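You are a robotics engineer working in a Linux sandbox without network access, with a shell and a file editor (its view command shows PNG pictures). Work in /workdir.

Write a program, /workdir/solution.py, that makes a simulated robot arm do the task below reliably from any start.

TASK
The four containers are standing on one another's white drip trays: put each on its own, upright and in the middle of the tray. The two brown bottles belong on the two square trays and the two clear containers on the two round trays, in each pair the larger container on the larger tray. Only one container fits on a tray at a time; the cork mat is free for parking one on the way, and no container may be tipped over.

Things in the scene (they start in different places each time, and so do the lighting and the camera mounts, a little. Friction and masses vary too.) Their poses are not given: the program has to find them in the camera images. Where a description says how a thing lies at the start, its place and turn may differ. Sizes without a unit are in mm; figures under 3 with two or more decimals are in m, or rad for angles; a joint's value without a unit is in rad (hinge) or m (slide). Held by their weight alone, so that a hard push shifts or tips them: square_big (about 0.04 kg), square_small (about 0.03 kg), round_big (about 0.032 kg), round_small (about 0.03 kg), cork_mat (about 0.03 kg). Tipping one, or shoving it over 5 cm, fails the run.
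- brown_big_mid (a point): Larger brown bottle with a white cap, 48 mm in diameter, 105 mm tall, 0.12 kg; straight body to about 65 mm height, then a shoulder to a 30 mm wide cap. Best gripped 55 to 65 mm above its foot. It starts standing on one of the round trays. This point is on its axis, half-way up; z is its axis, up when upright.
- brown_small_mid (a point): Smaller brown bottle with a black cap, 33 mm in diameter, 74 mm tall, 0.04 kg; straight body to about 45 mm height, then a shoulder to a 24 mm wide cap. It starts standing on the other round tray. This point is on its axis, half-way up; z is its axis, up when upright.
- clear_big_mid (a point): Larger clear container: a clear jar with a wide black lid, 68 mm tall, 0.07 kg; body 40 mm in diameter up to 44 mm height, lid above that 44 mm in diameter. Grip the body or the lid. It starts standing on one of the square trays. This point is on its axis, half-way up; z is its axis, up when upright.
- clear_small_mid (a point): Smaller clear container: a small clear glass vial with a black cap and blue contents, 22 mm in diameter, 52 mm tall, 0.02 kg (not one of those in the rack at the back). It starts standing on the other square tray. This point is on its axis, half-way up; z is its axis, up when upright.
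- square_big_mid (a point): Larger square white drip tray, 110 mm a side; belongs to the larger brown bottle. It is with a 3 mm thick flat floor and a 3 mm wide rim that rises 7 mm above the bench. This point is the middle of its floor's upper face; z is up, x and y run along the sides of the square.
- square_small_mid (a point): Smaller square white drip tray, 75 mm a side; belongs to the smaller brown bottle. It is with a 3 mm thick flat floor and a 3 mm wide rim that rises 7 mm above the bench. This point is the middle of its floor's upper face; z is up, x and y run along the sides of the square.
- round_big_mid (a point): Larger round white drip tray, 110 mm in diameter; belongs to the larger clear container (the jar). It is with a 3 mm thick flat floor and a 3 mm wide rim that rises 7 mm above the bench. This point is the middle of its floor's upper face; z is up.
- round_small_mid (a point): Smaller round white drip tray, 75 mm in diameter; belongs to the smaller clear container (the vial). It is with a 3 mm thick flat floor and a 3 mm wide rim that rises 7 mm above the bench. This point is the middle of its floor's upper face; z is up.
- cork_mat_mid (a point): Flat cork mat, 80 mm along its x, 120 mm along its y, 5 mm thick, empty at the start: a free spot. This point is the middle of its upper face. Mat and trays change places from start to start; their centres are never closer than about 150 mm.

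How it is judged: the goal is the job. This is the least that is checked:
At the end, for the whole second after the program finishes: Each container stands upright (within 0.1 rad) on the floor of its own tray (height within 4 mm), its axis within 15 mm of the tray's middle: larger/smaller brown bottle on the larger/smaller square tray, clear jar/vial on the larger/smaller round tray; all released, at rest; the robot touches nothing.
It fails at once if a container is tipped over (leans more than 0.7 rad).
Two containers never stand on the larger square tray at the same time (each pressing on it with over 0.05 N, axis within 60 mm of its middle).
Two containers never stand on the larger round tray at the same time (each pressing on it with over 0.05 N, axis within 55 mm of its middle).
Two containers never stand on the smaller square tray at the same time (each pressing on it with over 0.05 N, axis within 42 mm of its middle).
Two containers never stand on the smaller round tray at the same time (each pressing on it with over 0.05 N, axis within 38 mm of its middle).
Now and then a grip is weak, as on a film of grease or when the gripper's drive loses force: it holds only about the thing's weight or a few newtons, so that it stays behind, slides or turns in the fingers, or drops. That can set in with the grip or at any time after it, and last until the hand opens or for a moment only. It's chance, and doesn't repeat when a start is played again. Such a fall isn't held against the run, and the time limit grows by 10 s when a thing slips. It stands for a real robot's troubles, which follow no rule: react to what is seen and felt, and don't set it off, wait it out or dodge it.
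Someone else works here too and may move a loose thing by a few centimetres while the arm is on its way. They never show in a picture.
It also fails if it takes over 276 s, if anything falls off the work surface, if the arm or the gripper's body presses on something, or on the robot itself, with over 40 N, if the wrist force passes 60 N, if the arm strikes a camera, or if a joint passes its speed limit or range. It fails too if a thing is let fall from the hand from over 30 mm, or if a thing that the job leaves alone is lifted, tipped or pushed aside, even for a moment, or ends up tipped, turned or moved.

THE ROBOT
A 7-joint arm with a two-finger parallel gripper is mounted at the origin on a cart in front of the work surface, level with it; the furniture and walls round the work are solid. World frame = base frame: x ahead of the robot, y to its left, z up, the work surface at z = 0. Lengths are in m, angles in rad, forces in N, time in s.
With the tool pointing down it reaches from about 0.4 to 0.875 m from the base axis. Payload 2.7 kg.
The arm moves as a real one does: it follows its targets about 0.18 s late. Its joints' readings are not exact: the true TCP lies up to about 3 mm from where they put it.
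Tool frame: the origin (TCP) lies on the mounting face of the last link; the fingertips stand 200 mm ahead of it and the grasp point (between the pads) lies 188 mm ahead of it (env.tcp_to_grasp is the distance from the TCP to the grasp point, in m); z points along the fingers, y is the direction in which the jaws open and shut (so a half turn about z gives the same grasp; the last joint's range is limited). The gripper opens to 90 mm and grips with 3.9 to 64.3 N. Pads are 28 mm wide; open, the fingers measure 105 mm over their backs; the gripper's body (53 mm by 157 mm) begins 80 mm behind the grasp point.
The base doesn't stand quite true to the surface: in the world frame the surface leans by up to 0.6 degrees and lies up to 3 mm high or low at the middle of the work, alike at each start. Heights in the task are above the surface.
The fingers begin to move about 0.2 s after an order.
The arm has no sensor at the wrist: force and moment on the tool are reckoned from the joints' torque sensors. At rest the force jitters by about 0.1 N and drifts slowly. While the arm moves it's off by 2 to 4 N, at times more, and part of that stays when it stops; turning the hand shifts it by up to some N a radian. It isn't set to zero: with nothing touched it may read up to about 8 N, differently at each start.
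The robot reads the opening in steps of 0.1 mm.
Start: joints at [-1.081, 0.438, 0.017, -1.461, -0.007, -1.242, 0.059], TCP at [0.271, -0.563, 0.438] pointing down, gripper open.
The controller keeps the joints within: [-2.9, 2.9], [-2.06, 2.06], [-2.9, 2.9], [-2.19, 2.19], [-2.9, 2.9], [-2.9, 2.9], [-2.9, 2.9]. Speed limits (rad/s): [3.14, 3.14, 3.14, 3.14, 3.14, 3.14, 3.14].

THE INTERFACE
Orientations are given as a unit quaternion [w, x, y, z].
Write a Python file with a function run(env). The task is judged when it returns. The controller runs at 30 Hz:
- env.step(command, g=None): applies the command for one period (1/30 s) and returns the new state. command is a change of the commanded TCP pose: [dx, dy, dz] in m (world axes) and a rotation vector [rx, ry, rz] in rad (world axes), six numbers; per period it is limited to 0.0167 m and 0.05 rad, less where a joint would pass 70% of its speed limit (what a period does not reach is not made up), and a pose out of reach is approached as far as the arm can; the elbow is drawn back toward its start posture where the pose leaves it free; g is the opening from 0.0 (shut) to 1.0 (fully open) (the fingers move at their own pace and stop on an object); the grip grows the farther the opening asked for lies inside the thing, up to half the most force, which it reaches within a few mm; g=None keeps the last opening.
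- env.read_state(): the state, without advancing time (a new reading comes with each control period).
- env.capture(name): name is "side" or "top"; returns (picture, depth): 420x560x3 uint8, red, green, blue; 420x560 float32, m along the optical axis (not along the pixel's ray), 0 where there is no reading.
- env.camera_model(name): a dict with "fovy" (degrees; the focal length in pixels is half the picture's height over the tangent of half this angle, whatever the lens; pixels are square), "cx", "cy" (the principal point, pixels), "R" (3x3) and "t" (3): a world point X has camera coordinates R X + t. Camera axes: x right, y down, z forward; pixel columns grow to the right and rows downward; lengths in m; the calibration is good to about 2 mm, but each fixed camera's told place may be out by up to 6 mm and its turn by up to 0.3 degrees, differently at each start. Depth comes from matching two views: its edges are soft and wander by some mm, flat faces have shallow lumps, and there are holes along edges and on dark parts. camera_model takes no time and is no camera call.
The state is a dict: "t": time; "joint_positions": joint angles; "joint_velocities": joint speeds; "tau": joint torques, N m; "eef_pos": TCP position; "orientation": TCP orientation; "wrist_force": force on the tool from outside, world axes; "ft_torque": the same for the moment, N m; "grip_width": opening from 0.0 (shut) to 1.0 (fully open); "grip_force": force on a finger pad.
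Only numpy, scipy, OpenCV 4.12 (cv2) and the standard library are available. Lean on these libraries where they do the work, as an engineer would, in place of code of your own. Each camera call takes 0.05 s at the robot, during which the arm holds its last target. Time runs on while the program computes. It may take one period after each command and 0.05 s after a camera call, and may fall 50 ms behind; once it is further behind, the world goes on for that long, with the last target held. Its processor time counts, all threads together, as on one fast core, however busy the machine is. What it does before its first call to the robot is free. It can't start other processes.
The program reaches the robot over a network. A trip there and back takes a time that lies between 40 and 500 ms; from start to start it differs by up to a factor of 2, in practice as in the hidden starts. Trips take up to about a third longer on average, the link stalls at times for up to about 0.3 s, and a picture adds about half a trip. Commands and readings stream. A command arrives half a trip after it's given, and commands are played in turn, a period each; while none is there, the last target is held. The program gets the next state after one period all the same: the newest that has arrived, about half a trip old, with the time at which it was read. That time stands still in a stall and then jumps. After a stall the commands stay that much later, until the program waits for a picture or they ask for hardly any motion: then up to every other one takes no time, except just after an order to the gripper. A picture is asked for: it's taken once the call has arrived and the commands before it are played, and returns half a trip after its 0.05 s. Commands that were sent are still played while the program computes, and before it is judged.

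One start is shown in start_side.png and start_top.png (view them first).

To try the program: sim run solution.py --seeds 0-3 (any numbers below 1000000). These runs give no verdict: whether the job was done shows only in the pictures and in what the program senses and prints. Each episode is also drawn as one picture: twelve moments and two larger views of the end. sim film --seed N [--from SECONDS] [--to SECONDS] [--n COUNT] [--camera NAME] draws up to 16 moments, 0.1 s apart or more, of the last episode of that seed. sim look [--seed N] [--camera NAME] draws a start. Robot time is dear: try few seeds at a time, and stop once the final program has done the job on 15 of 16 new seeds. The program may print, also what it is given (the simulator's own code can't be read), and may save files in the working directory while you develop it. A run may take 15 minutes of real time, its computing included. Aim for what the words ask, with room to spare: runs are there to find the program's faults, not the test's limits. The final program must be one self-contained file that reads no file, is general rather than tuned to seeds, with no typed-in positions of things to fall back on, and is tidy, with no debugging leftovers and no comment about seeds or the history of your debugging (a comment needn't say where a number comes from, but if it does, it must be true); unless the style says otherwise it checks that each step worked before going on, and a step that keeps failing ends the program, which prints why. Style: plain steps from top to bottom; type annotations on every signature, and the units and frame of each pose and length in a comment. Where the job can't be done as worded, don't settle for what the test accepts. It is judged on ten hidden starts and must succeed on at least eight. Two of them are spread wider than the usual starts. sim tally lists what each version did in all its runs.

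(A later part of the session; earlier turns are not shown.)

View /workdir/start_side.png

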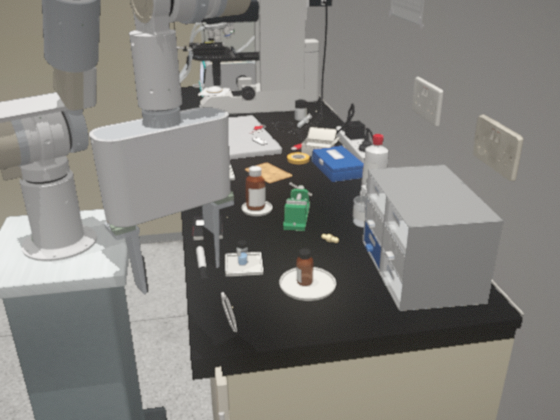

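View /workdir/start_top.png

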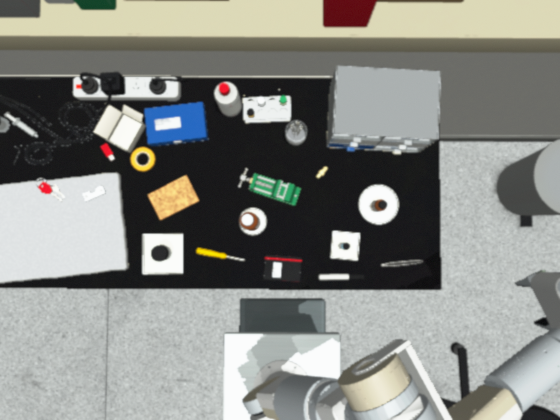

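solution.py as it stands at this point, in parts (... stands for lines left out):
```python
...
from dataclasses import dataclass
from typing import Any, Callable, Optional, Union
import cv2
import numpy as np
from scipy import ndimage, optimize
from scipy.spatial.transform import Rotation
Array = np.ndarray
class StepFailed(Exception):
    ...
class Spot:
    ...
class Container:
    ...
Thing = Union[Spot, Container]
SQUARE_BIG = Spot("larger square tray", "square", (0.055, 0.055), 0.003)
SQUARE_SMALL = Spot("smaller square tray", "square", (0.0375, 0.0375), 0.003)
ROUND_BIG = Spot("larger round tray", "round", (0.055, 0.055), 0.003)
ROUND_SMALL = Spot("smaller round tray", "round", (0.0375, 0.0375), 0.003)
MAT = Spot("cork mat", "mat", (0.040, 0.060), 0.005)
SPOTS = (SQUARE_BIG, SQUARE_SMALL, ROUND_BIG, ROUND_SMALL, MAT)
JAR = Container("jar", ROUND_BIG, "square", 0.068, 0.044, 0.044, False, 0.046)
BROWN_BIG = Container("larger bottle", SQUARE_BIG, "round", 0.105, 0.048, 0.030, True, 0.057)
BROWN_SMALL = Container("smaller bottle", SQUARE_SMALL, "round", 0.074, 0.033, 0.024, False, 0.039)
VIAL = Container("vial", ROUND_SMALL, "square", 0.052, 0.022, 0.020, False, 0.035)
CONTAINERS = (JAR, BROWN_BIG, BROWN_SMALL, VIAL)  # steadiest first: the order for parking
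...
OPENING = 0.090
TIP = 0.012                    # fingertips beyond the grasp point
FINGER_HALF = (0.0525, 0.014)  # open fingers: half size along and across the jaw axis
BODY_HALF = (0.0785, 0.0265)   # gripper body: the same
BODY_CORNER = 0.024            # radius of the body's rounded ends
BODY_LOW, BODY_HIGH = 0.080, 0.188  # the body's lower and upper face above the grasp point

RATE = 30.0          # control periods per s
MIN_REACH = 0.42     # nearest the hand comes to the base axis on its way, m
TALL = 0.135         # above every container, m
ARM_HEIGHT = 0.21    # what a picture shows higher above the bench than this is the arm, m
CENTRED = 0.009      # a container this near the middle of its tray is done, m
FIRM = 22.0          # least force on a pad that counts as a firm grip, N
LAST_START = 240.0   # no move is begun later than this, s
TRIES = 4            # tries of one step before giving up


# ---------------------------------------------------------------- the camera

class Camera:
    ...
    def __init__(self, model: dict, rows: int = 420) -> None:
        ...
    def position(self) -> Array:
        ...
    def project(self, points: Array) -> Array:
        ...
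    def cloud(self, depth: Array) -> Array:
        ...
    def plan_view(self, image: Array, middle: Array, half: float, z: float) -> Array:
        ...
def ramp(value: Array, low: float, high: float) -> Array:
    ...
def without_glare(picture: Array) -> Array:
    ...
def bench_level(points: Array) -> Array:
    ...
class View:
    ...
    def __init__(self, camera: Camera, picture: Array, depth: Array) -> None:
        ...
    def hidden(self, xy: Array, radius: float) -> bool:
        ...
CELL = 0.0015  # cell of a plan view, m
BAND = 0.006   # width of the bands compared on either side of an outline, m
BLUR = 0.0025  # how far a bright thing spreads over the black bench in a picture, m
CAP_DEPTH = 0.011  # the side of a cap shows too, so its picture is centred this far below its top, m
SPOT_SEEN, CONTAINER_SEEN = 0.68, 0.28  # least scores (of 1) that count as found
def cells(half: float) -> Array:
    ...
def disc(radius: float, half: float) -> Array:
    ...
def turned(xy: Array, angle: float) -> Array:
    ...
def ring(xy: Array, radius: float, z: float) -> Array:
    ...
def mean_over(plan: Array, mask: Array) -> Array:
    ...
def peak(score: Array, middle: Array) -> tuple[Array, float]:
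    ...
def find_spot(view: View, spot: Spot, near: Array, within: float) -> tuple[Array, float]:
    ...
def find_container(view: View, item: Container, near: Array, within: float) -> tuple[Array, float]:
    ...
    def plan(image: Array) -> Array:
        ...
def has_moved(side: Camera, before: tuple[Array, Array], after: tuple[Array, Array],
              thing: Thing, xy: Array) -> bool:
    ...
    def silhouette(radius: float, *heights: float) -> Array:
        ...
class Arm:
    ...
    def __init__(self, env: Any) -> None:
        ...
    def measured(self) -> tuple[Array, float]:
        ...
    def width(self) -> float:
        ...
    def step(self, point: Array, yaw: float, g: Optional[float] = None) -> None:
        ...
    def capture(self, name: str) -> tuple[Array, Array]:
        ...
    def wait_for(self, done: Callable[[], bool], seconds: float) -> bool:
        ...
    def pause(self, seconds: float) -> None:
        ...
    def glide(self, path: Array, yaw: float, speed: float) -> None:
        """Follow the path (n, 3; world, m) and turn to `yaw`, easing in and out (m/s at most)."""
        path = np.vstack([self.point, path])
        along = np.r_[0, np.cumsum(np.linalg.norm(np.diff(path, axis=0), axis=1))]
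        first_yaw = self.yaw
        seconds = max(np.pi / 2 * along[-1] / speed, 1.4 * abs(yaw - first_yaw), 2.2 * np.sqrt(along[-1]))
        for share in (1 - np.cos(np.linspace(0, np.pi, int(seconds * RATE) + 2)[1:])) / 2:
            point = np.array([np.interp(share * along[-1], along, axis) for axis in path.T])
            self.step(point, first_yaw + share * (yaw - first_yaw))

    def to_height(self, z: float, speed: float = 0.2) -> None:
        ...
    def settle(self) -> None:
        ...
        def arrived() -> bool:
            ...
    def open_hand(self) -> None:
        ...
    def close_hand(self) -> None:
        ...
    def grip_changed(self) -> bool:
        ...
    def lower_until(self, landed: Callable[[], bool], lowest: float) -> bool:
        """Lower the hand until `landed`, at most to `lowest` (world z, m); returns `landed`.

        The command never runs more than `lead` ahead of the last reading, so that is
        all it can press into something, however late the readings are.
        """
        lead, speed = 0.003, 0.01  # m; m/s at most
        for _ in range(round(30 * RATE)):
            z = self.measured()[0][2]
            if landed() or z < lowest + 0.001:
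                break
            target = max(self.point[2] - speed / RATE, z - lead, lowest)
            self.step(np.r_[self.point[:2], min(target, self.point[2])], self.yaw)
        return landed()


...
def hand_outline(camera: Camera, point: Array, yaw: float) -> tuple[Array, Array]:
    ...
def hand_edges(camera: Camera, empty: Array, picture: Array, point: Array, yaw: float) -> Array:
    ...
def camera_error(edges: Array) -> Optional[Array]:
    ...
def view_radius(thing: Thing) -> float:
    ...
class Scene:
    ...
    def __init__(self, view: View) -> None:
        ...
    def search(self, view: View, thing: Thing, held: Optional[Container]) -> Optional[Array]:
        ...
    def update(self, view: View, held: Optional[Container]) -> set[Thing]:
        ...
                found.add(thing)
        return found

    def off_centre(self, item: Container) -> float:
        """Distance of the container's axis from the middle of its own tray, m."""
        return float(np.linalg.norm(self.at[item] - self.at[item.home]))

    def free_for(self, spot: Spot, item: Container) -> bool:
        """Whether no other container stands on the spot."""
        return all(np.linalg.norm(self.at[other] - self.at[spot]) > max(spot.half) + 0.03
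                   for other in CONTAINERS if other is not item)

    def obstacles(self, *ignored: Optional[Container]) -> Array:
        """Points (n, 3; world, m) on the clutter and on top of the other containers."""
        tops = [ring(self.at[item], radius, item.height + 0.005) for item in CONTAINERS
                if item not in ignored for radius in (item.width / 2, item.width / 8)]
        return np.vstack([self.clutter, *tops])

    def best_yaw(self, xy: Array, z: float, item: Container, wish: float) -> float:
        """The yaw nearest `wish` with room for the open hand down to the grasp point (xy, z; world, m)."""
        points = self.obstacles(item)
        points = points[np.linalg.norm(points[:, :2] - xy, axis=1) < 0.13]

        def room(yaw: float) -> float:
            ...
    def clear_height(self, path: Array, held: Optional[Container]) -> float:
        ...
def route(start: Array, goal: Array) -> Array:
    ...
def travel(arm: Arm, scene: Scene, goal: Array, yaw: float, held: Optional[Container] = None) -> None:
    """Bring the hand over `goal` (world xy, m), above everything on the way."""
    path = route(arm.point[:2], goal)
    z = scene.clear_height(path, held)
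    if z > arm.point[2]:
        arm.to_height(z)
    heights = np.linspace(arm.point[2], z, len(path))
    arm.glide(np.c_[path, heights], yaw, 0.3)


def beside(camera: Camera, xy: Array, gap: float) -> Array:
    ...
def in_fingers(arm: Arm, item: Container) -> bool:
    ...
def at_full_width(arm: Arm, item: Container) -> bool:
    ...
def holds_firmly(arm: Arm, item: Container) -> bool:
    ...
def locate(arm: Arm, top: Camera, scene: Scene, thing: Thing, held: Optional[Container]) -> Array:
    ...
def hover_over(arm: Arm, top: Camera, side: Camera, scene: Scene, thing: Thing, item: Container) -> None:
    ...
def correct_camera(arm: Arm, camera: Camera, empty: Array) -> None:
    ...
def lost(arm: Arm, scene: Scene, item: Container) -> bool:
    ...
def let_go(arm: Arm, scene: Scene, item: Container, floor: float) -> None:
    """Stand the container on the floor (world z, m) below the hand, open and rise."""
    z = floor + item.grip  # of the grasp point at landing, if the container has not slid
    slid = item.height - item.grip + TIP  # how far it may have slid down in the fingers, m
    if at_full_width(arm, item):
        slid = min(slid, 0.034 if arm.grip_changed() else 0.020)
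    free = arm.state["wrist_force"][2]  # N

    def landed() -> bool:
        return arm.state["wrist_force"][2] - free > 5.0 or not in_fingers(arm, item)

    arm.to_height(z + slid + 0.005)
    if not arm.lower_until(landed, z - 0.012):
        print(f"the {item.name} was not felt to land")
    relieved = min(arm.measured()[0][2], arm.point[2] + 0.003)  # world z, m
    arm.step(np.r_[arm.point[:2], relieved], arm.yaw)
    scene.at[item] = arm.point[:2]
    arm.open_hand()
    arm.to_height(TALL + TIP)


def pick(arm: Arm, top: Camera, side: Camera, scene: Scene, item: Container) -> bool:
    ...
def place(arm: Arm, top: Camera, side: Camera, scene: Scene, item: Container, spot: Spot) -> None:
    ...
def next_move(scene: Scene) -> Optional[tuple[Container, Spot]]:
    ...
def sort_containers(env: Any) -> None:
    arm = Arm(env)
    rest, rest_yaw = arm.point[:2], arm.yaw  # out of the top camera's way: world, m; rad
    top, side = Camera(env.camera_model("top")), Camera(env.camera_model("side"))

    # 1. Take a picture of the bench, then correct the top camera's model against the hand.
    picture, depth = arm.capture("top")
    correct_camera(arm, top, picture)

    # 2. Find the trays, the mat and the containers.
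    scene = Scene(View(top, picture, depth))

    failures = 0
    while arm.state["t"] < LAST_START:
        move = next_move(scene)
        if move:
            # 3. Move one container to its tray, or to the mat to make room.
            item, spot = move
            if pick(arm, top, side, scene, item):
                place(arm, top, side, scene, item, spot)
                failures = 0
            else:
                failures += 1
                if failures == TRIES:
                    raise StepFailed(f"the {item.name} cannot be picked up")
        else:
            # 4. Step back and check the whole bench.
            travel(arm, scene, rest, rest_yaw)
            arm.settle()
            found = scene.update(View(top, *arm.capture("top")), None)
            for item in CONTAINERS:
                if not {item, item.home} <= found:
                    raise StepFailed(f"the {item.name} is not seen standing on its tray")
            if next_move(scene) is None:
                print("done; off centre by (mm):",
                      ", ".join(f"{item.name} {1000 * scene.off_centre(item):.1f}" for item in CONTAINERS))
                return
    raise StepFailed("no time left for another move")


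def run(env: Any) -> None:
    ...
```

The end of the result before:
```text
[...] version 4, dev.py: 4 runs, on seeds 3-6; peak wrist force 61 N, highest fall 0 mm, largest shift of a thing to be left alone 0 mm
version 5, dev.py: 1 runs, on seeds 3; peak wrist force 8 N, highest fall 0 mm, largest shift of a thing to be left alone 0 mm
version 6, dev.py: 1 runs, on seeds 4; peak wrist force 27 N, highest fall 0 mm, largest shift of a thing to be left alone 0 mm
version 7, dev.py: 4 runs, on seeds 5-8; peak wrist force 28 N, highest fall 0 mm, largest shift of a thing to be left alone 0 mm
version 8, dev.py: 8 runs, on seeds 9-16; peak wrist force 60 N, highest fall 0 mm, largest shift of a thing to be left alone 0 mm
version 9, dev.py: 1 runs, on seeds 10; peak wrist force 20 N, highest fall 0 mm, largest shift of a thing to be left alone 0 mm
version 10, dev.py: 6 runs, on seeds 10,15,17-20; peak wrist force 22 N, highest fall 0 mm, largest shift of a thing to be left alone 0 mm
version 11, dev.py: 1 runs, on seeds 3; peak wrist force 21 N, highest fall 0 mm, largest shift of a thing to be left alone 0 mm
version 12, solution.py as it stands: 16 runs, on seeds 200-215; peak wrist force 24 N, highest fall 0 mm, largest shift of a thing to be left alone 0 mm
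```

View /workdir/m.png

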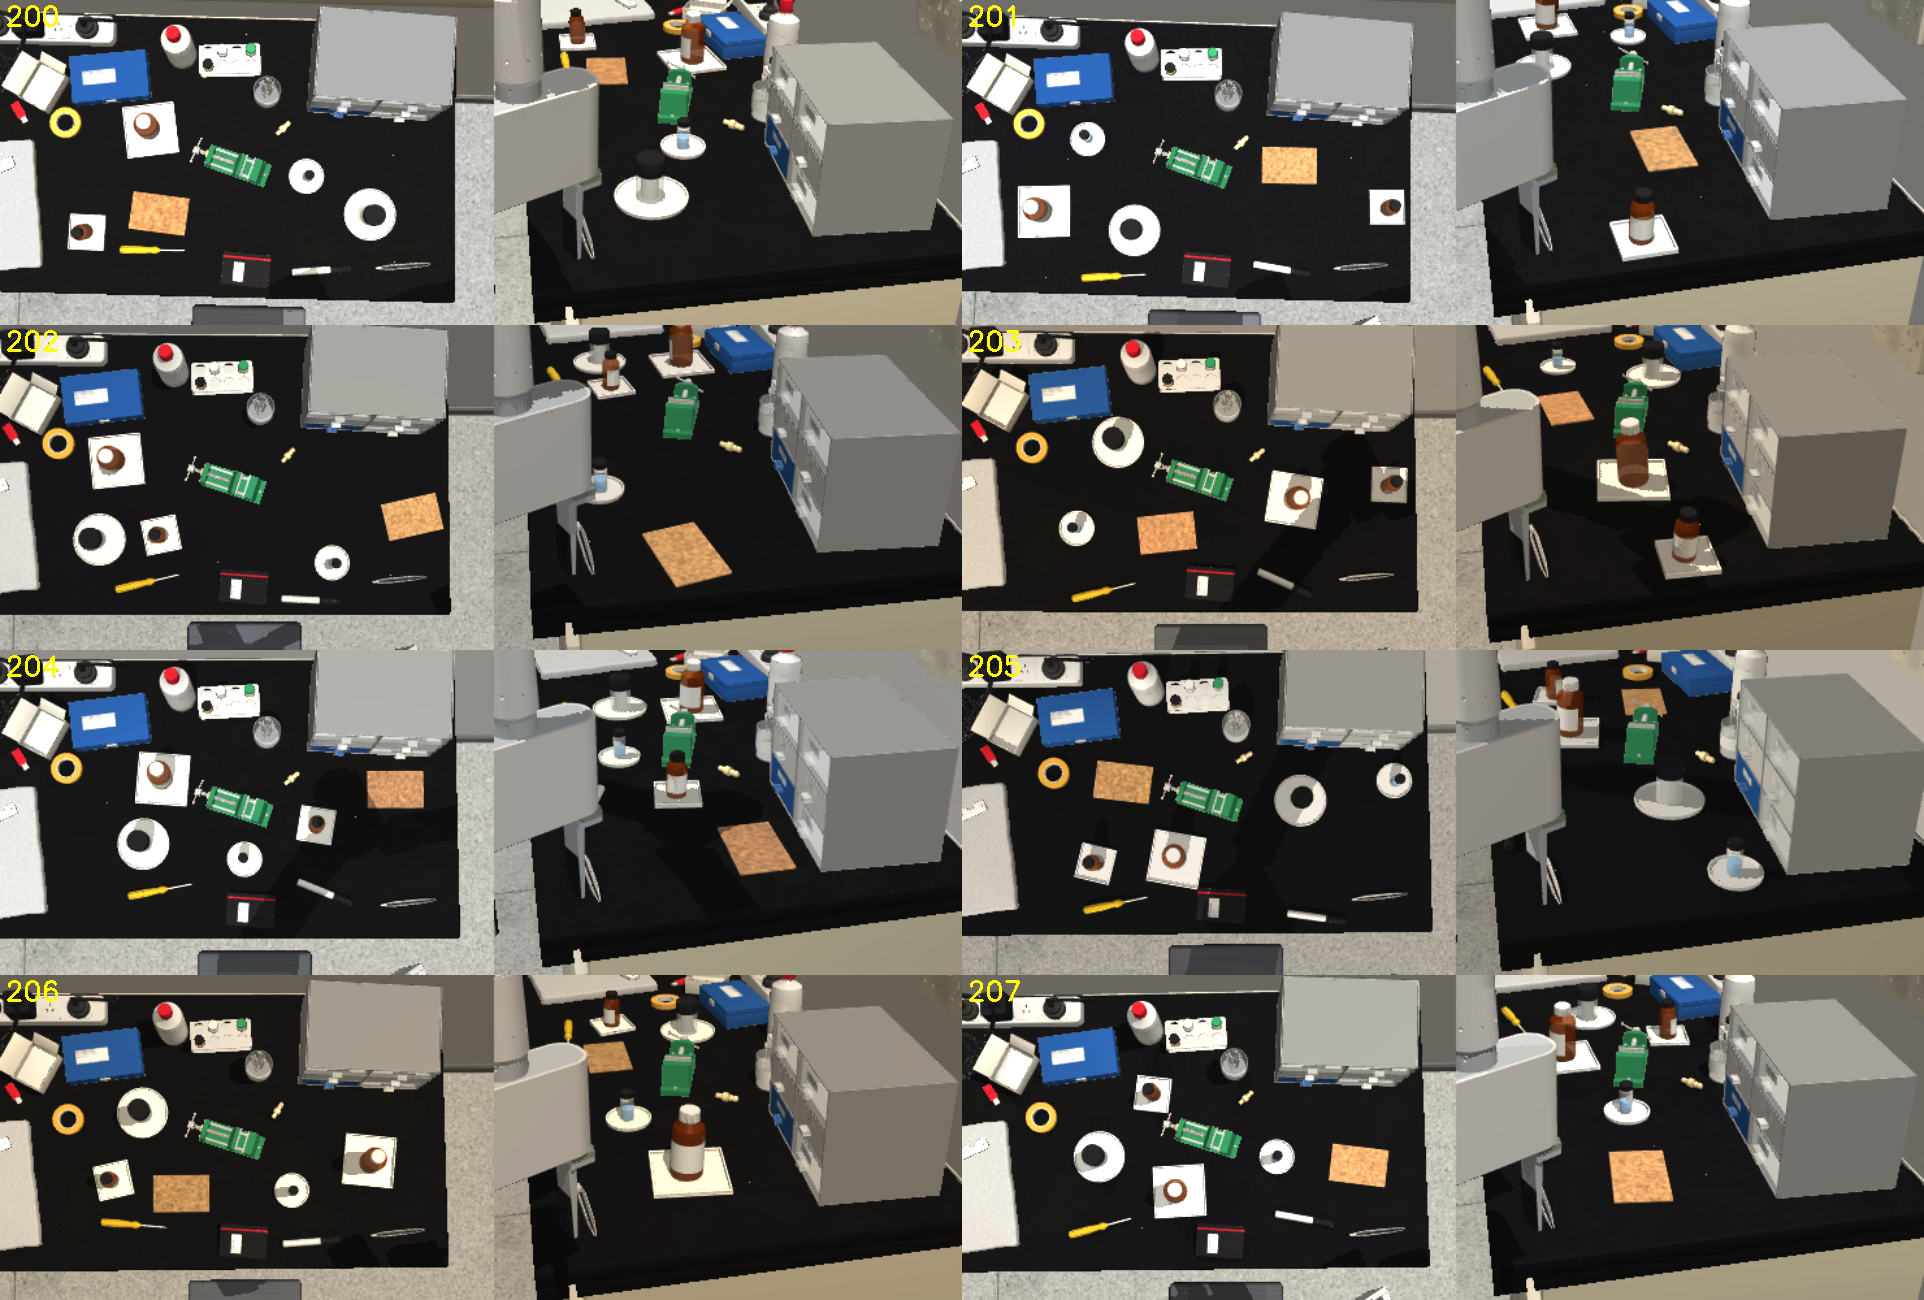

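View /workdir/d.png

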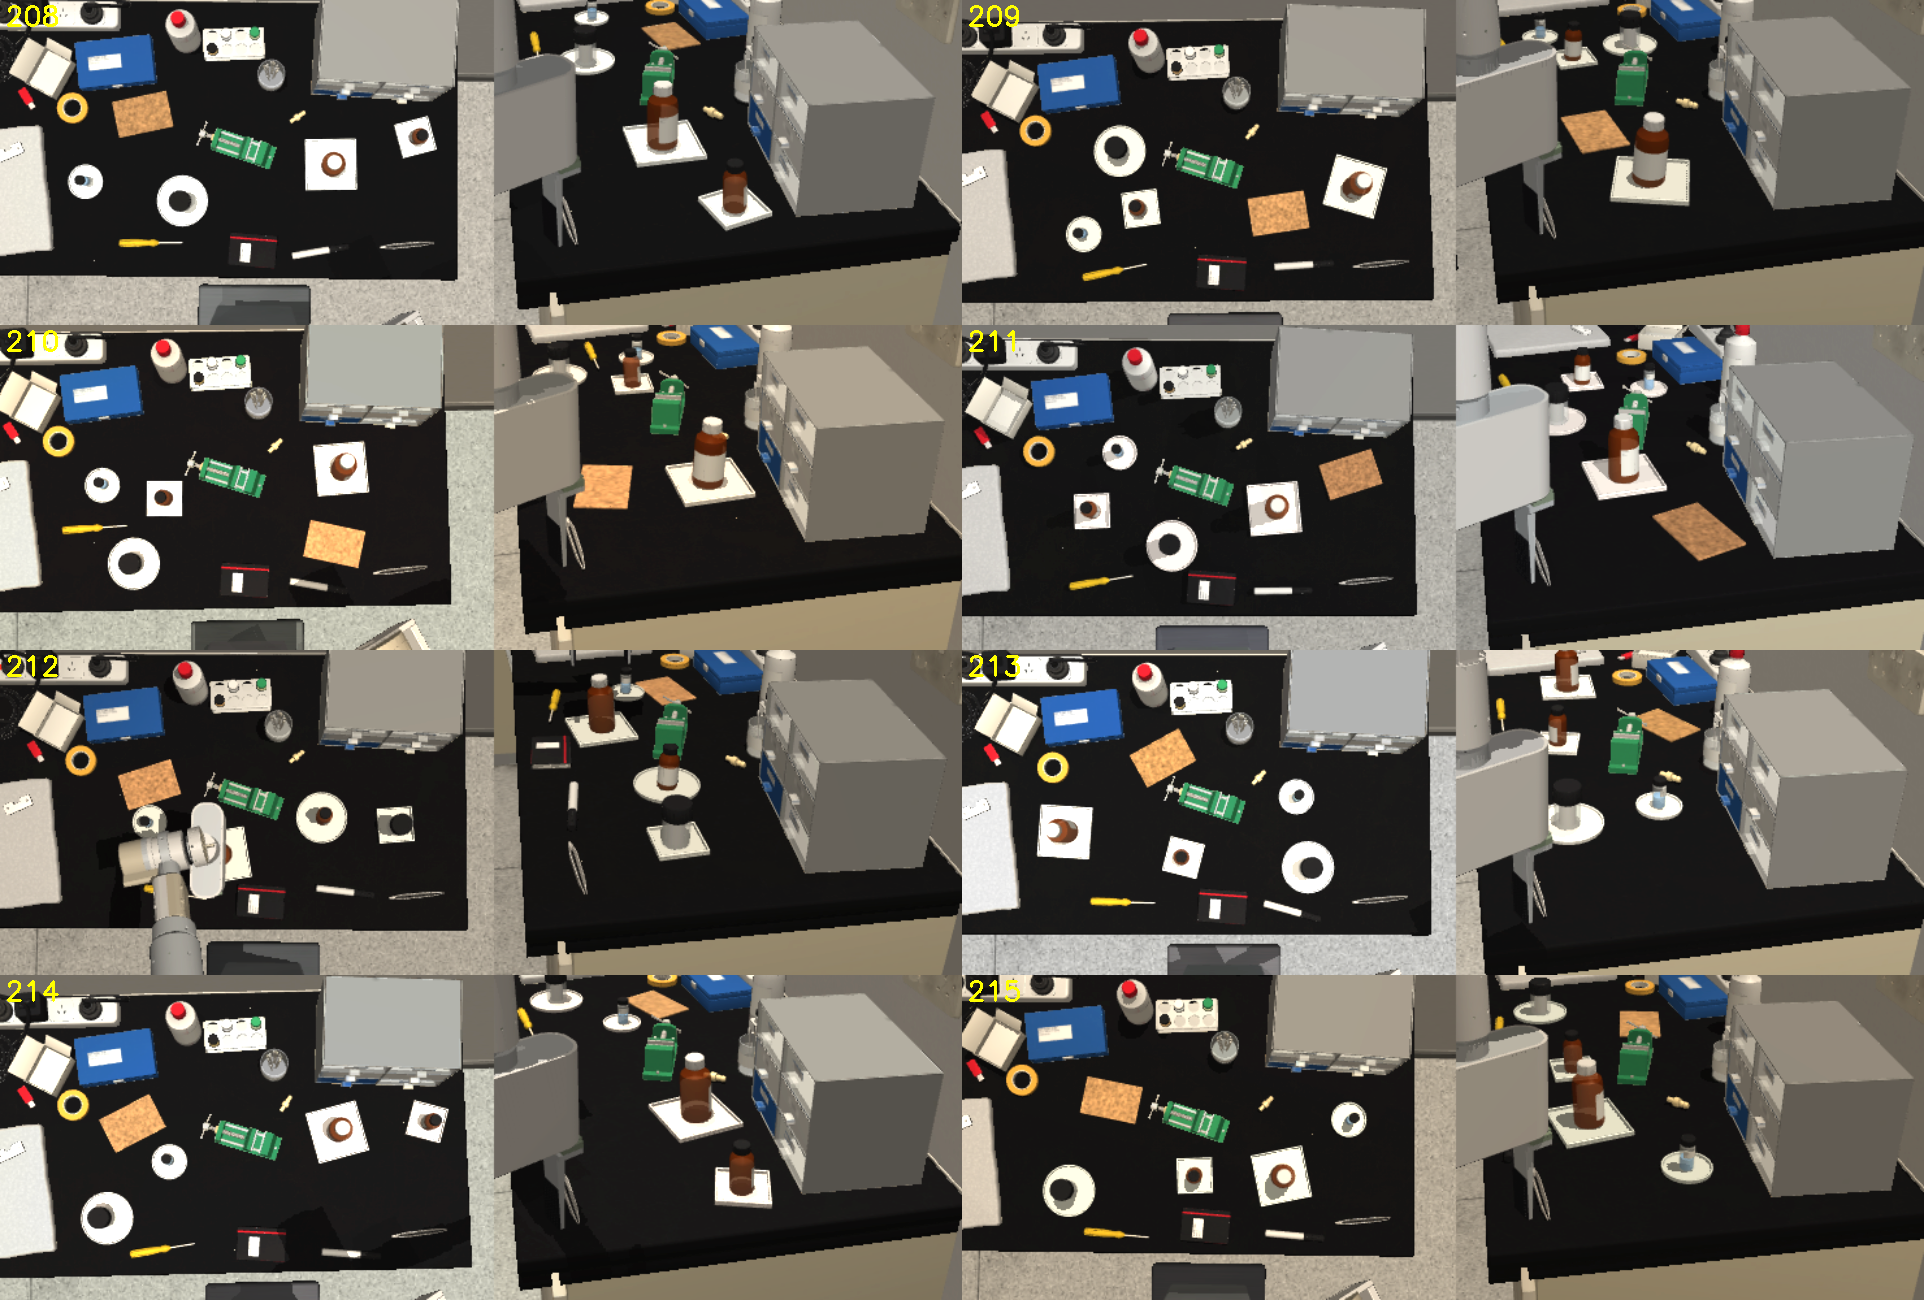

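```bash
cd /workdir; python3 - <<'E'
s=open('solution.py').read()
def rep(a,b):
    global s
    assert a in s,a
    s=s.replace(a,b)
def between(a,b,new):
    global s
    i=s.index(a);j=s.index(b,i);s=s[:i]+new+s[j:]
between("    def free_for","    def obstacles",'''    def free_for(self, spot: Spot, item: Container) -> bool:
        """Whether no other container stands on the spot or in the way at its middle."""
        for other in CONTAINERS:
            away = {each: np.linalg.norm(self.at[other] - self.at[each]) for each in SPOTS}  # m
            on_it = min(away, key=away.get) is spot and away[spot] < max(spot.half) + other.width / 2
            in_the_way = away[spot] < (item.width + other.width) / 2 + 0.012
            if other is not item and (on_it or in_the_way):
                return False
        return True

''')
rep("LAST_START = 240.0   # no move is begun later than this, s","TIME_UP = 268.0      # nothing new is begun later than this, s")
rep("< LAST_START:","< TIME_UP:")
rep('"no time left for another move"','"time is up"')
rep("lead, speed = 0.003, 0.01","lead, speed = 0.004, 0.01")
rep("arm.point[2] + 0.003)","arm.point[2] + 0.004)")
rep("arm.glide(np.c_[path, heights], yaw, 0.3)","arm.glide(np.c_[path, heights], yaw, 0.3 if held else 0.4)")
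rep("1.4 * abs(yaw","1.2 * abs(yaw")
rep("CENTRED = 0.009 ","CENTRED = 0.010 ")
open('solution.py','w').write(s)
E
sim run solution.py --seeds 212; sim run solution.py --seeds 300-307
```

```text
seed 212: ran (150.71 s, 3.91 s of it while the program computed)
  peaks (forces smoothed over 0.04 s; joint_speed as a share of its limit): {'wrist_N': 28.35, 'joint_speed': 0.51}
  printed:
    camera corrected by [ 2.1 -3. ] mm
    the jar is on the cork mat
    the smaller bottle is on the smaller square tray
    the jar seems to have moved: looking again
    the jar is on the larger round tray
    the larger bottle is on the cork mat
    the vial is on the smaller round tray
    the larger bottle is on the larger square tray
    done; off centre by (mm): jar 2.1, larger bottle 1.5, smaller bottle 3.0, vial 3.0
seed 212 drawn, picture: /workdir/pics/film_49_212.png
1 run
seed 300: ran (132.95 s, 3.67 s of it while the program computed)
  peaks (forces smoothed over 0.04 s; joint_speed as a share of its limit): {'wrist_N': 25.1, 'joint_speed': 0.45}
  printed:
    camera corrected by [-1.8 -2.3] mm
    the jar is on the cork mat
    the smaller bottle is on the smaller square tray
    the vial is on the smaller round tray
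    the larger bottle is on the larger square tray
    the jar is on the larger round tray
    done; off centre by (mm): jar 2.1, larger bottle 3.4, smaller bottle 3.0, vial 3.0
seed 301: ran (129.28 s, 3.63 s of it while the program computed)
  peaks (forces smoothed over 0.04 s; joint_speed as a share of its limit): {'wrist_N': 28.65, 'joint_speed': 0.45}
  printed:
    camera corrected by [-2.2 -8.8] mm
    the jar is on the cork mat
    the smaller bottle is on the smaller square tray
    the vial is on the smaller round tray
    the larger bottle is on the larger square tray
    the jar is on the larger round tray
    done; off centre by (mm): jar 1.5, larger bottle 5.4, smaller bottle 5.4, vial 0.0
seed 302: ran (130.1 s, 3.7 s of it while the program computed)
  peaks (forces smoothed over 0.04 s; joint_speed as a share of its limit): {'wrist_N': 28.62, 'joint_speed': 0.45}
  printed:
    camera corrected by [ 8.3 -4.5] mm
    the jar is on the cork mat
    the larger bottle is on the larger square tray
    the vial is on the smaller round tray
    the smaller bottle is on the smaller square tray
    the jar is on the larger round tray
    done; off centre by (mm): jar 4.5, larger bottle 3.4, smaller bottle 1.5, vial 3.4
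seed 303: ran (119.77 s, 3.18 s of it while the program computed)
  peaks (forces smoothed over 0.04 s; joint_speed as a share of its limit): {'wrist_N': 31.27, 'joint_speed': 0.45}
  printed:
    camera corrected by [ 7.7 -3. ] mm
    the jar is on the cork mat
    the smaller bottle is on the smaller square tray
    the vial is on the smaller round tray
    the larger bottle is on the larger square tray
    the jar is on the larger round tray
    done; off centre by (mm): jar 0.0, larger bottle 4.7, smaller bottle 2.1, vial 3.4
seed 304: ran (136.38 s, 3.47 s of it while the program computed)
  peaks (forces smoothed over 0.04 s; joint_speed as a share of its limit): {'wrist_N': 30.68, 'joint_speed': 0.45}
  printed:
    camera corrected by [-0.9  3.8] mm
    the jar is on the cork mat
    the smaller bottle is on the smaller square tray
    the vial is on the smaller round tray
    the larger bottle is on the larger square tray
    the jar is on the larger round tray
    done; off centre by (mm): jar 3.4, larger bottle 2.1, smaller bottle 2.1, vial 0.0
seed 305: ran (130.44 s, 3.37 s of it while the program computed)
  peaks (forces smoothed over 0.04 s; joint_speed as a share of its limit): {'wrist_N': 31.85, 'joint_speed': 0.45}
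  printed:
    camera corrected by [1.5 3.6] mm
    the jar is on the cork mat
    the smaller bottle is on the smaller square tray
    the vial is on the smaller round tray
    the larger bottle is on the larger square tray
    the jar is on the larger round tray
    done; off centre by (mm): jar 3.0, larger bottle 3.0, smaller bottle 3.4, vial 1.5
seed 306: ran (130.53 s, 3.18 s of it while the program computed)
  peaks (forces smoothed over 0.04 s; joint_speed as a share of its limit): {'wrist_N': 29.79, 'joint_speed': 0.45}
  printed:
    camera corrected by [ 1.9 -0.4] mm
    the jar is on the cork mat
    the larger bottle is on the larger square tray
    the vial is on the smaller round tray
    the smaller bottle is on the smaller square tray
    the jar is on the larger round tray
    done; off centre by (mm): jar 1.5, larger bottle 2.1, smaller bottle 1.5, vial 3.4
seed 307: ran (156.47 s, 3.67 s of it while the program computed)
  peaks (forces smoothed over 0.04 s; joint_speed as a share of its limit): {'wrist_N': 28.3, 'joint_speed': 0.48}
  printed:
    camera corrected by [1.5 4.5] mm
    the jar is on the cork mat
    the smaller bottle is on the smaller square tray
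    the jar is on the larger round tray
    the larger bottle is on the cork mat
    the vial is on the smaller round tray
    the larger bottle is on the larger square tray
    done; off centre by (mm): jar 4.2, larger bottle 5.4, smaller bottle 4.7, vial 3.4
seed 300 drawn, picture: /workdir/pics/film_57_300.png
seed 301 drawn, picture: /workdir/pics/film_57_301.png
seed 302 drawn, picture: /workdir/pics/film_57_302.png
seed 303 drawn, picture: /workdir/pics/film_57_303.png
seed 304 drawn, picture: /workdir/pics/film_57_304.png
seed 305 drawn, picture: /workdir/pics/film_57_305.png
seed 306 drawn, picture: /workdir/pics/film_57_306.png
seed 307 drawn, picture: /workdir/pics/film_57_307.png
8 run
```

```bash
cd /workdir; sim run solution.py --seeds 308-315 | grep -v "is on the\|drawn"; python3 -c "
import cv2,numpy as np,glob
for n,(a,b) in dict(m=(300,308),d=(308,316)).items():
  r=[]
  for s in range(a,b):
    im=cv2.imread(glob.glob(f'pics/film_*_{s}.png')[0])[675:];t=np.hstack([im[80:330,100:480],im[150:400,790:1150]]);t=cv2.convertScaleAbs(cv2.resize(t,None,fx=1.3,fy=1.3),alpha=1.2);cv2.putText(t,str(s),(5,25),0,.9,(0,255,255),2);r.append(t)
  cv2.imwrite(n+'.png',np.vstack([np.hstack(r[i:i+2]) for i in range(0,8,2)]))"; sim tally | tail -2; grep -n "DBG\|open(\|seed" solution.py
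```

View /workdir/m.png

View /workdir/d.png

```text
seed 308: ran (180.92 s, 4.19 s of it while the program computed)
  peaks (forces smoothed over 0.04 s; joint_speed as a share of its limit): {'wrist_N': 27.21, 'joint_speed': 0.45}
  printed:
    camera corrected by [-2.9 -2.8] mm
    the vial seems to have moved: looking again
    weak grip on the vial: gripping again
    done; off centre by (mm): jar 1.5, larger bottle 2.1, smaller bottle 3.4, vial 0.0
seed 309: ran (141.58 s, 3.29 s of it while the program computed)
  peaks (forces smoothed over 0.04 s; joint_speed as a share of its limit): {'wrist_N': 33.06, 'joint_speed': 0.45}
  printed:
    camera corrected by [ 8.4 -6.6] mm
    done; off centre by (mm): jar 5.4, larger bottle 5.4, smaller bottle 3.0, vial 0.0
seed 310: ran (124.72 s, 3.5 s of it while the program computed)
  peaks (forces smoothed over 0.04 s; joint_speed as a share of its limit): {'wrist_N': 29.93, 'joint_speed': 0.45}
  printed:
    camera corrected by [ 1.8 -1.1] mm
    done; off centre by (mm): jar 2.1, larger bottle 6.0, smaller bottle 1.5, vial 3.4
seed 311: ran (137.17 s, 3.97 s of it while the program computed)
  peaks (forces smoothed over 0.04 s; joint_speed as a share of its limit): {'wrist_N': 26.14, 'joint_speed': 0.45}
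  printed:
    camera corrected by [7.5 0.3] mm
    done; off centre by (mm): jar 3.0, larger bottle 2.1, smaller bottle 2.1, vial 6.0
seed 312: ran (134.72 s, 3.32 s of it while the program computed)
  peaks (forces smoothed over 0.04 s; joint_speed as a share of its limit): {'wrist_N': 26.28, 'joint_speed': 0.45}
  printed:
    camera corrected by [-4.4 -4.6] mm
    the vial seems to have moved: looking again
    done; off centre by (mm): jar 2.1, larger bottle 2.1, smaller bottle 1.5, vial 3.0
seed 313: ran (152.97 s, 4.06 s of it while the program computed)
  peaks (forces smoothed over 0.04 s; joint_speed as a share of its limit): {'wrist_N': 27.93, 'joint_speed': 0.45}
  printed:
    camera corrected by [2.8 4.8] mm
    done; off centre by (mm): jar 1.5, larger bottle 4.7, smaller bottle 1.5, vial 4.2
seed 314: ran (145.62 s, 3.62 s of it while the program computed)
  peaks (forces smoothed over 0.04 s; joint_speed as a share of its limit): {'wrist_N': 30.25, 'joint_speed': 0.44}
  printed:
    camera corrected by [ 0.1 -3.1] mm
    done; off centre by (mm): jar 2.1, larger bottle 4.7, smaller bottle 6.0, vial 3.0
seed 315: ran (150.52 s, 3.98 s of it while the program computed)
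  peaks (forces smoothed over 0.04 s; joint_speed as a share of its limit): {'wrist_N': 27.04, 'joint_speed': 0.45}
  printed:
    camera corrected by [-3.9 -5.7] mm
    weak grip on the smaller bottle: gripping again
    done; off centre by (mm): jar 3.4, larger bottle 1.5, smaller bottle 0.0, vial 3.4
8 run
version 12, solution.py: 16 runs, on seeds 200-215; peak wrist force 24 N, highest fall 0 mm, largest shift of a thing to be left alone 0 mm
version 13, solution.py as it stands: 17 runs, on seeds 212,300-315; peak wrist force 33 N, highest fall 0 mm, largest shift of a thing to be left alone 0 mm
```

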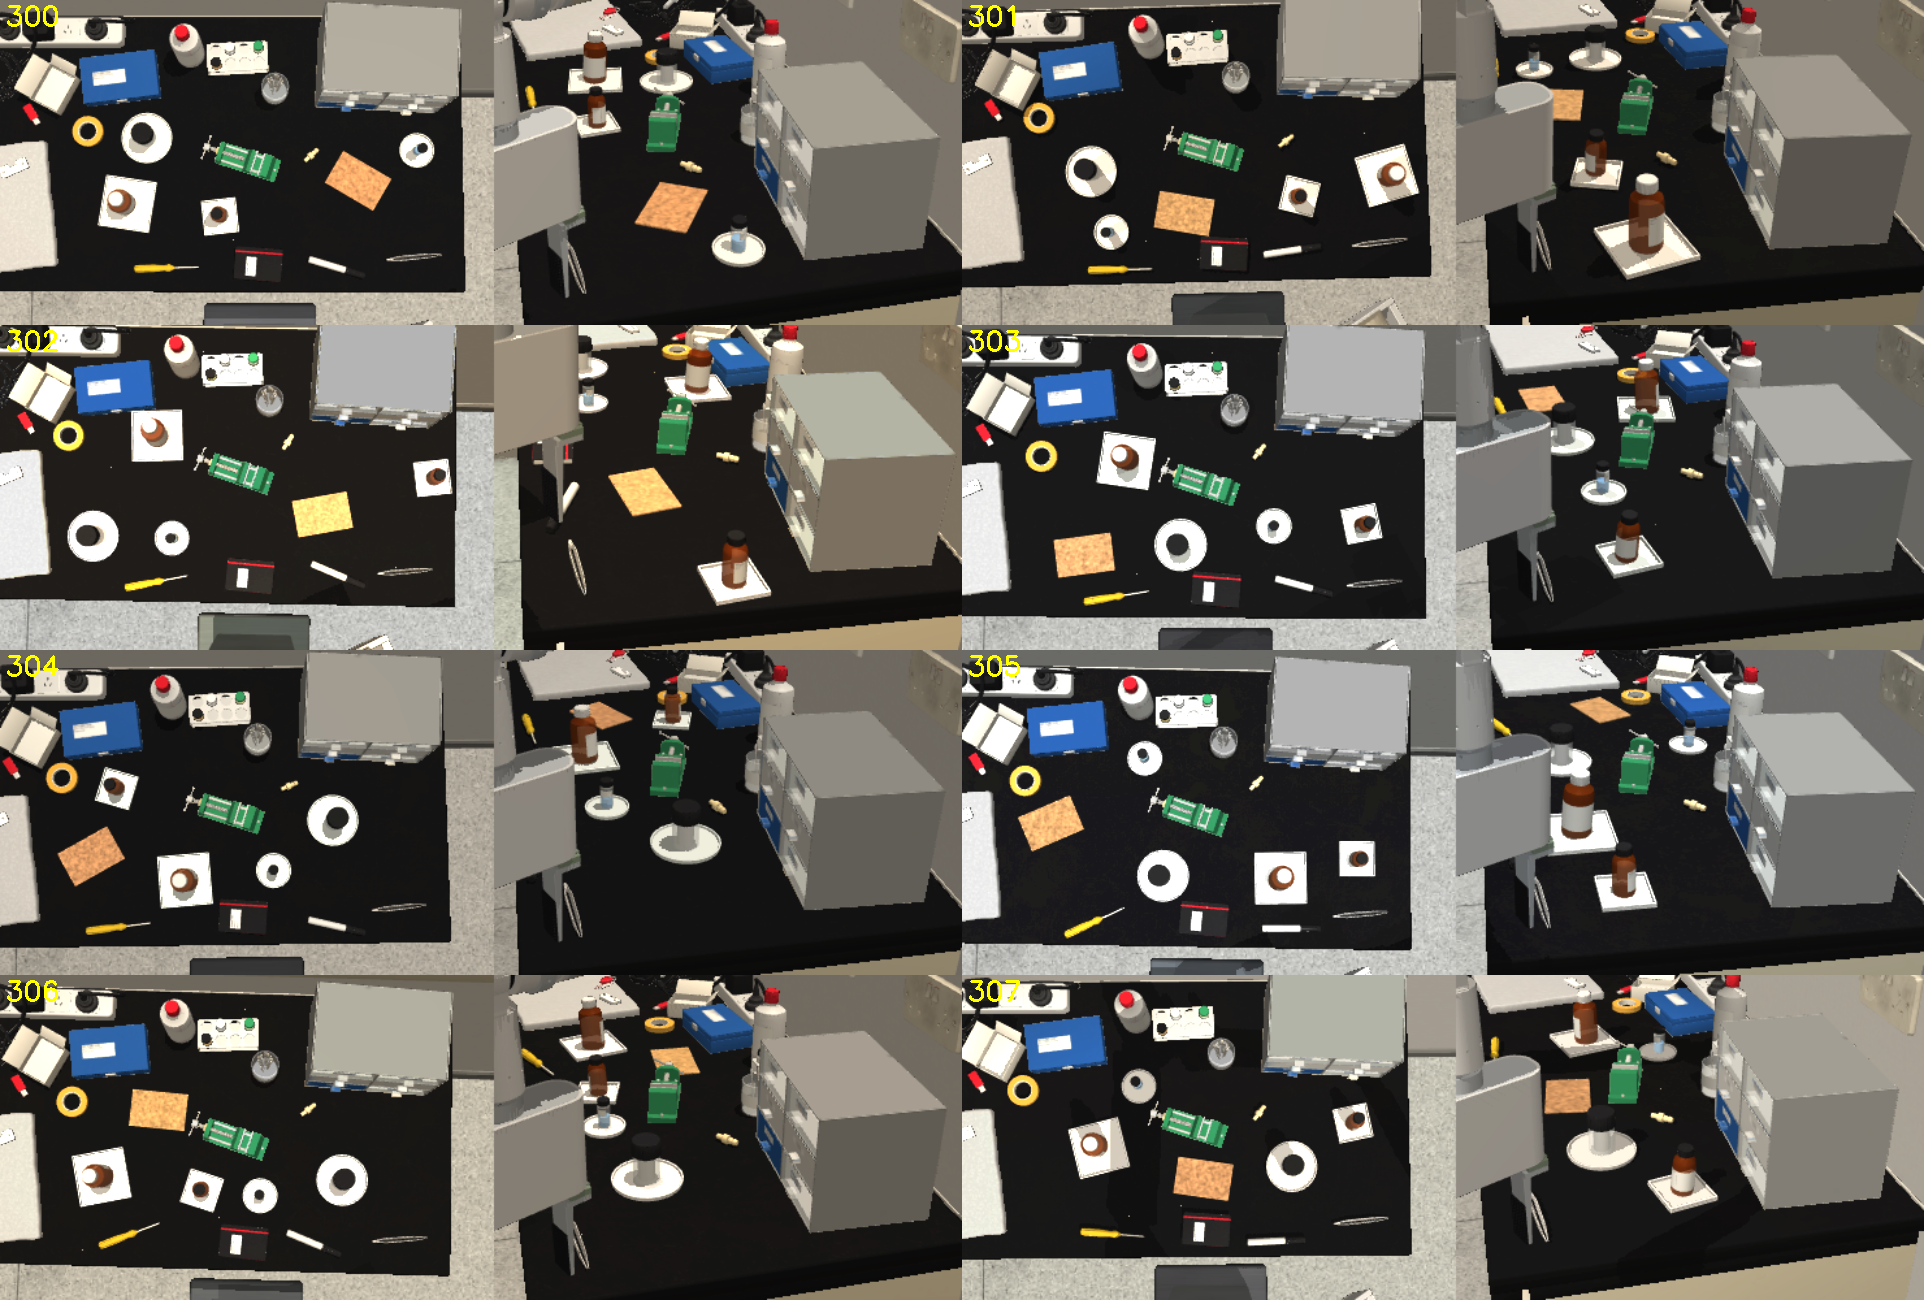

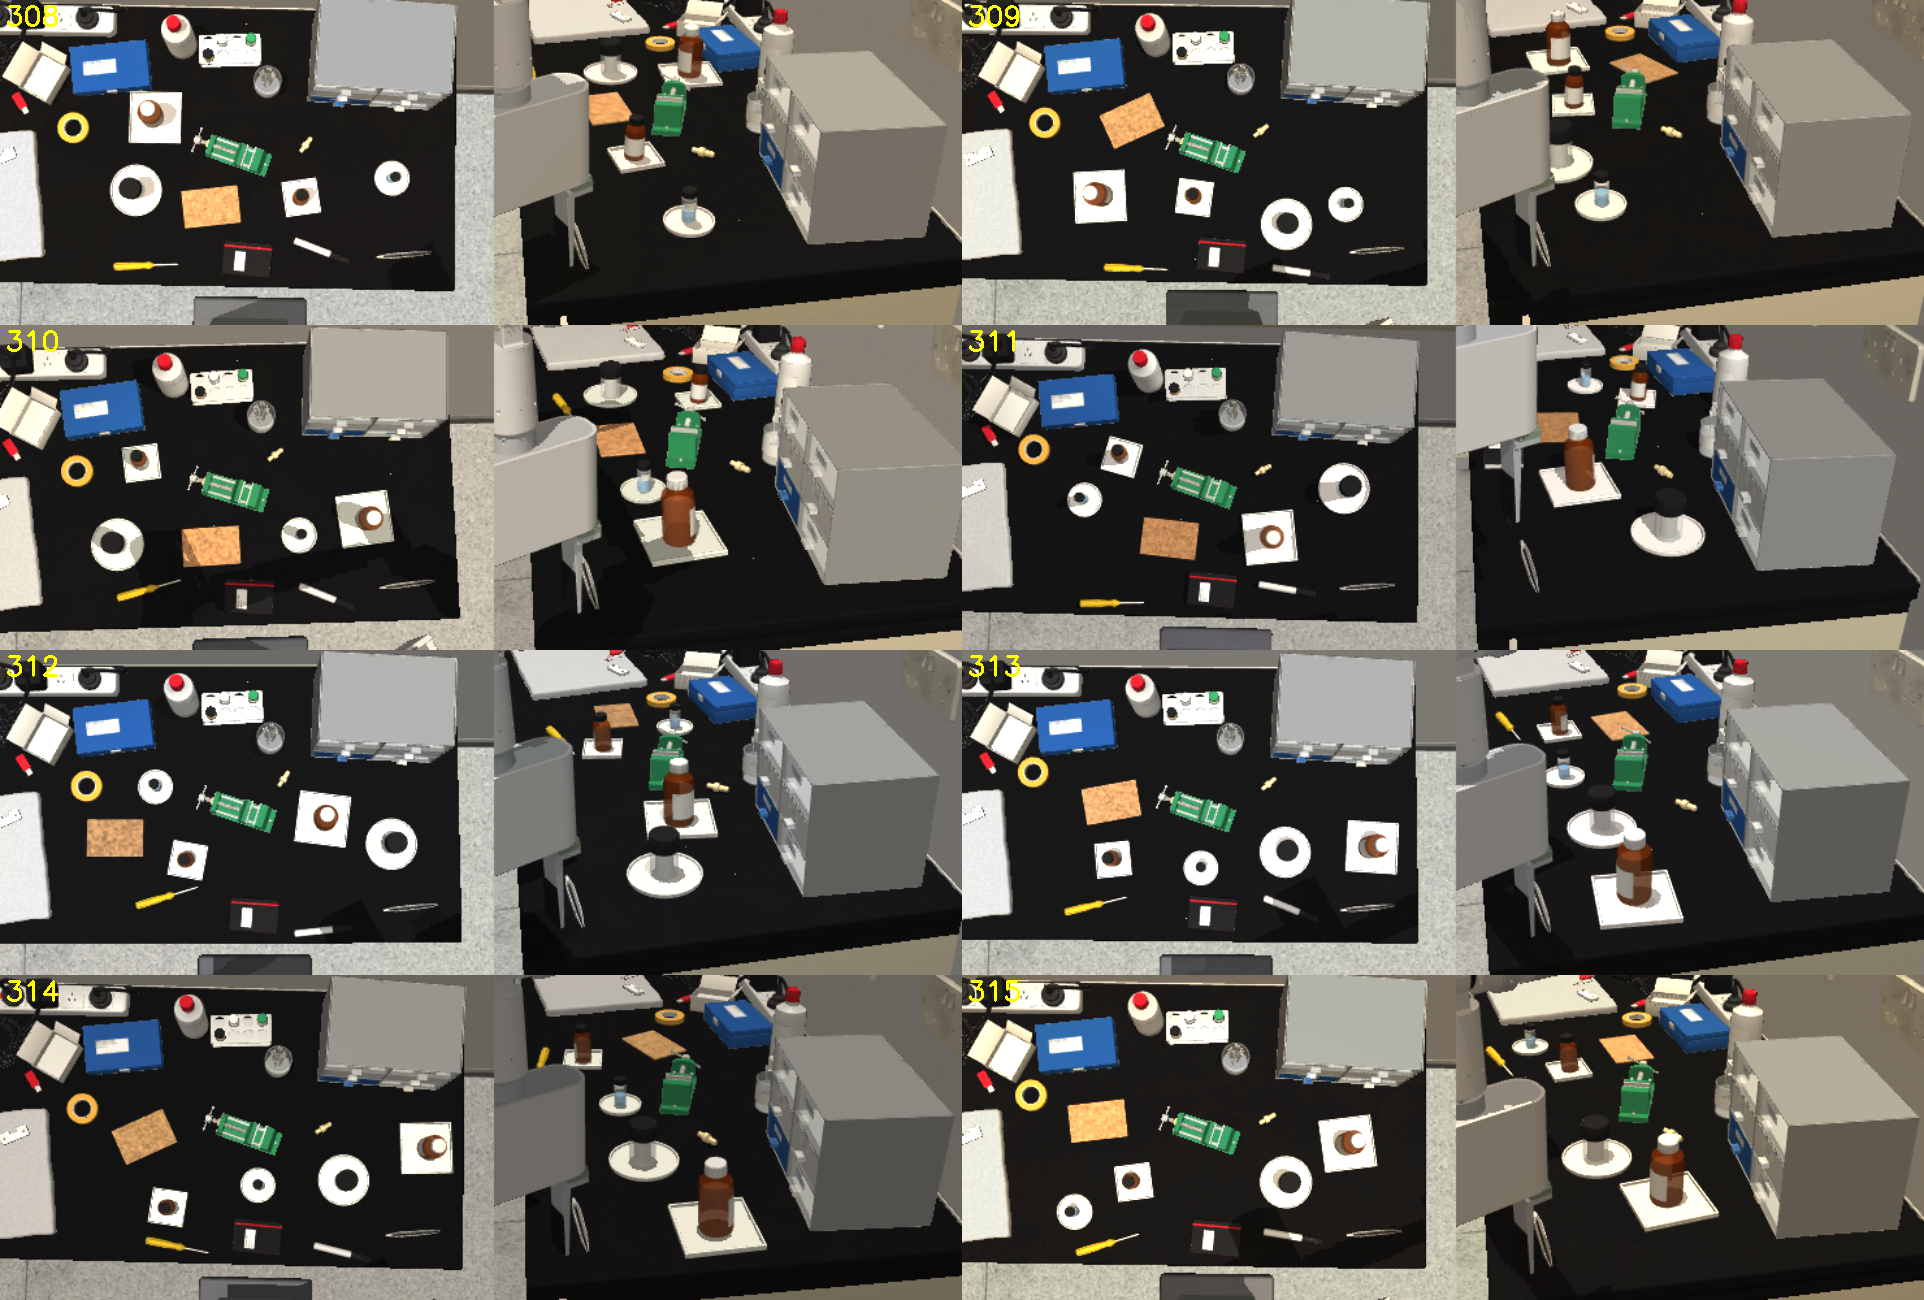

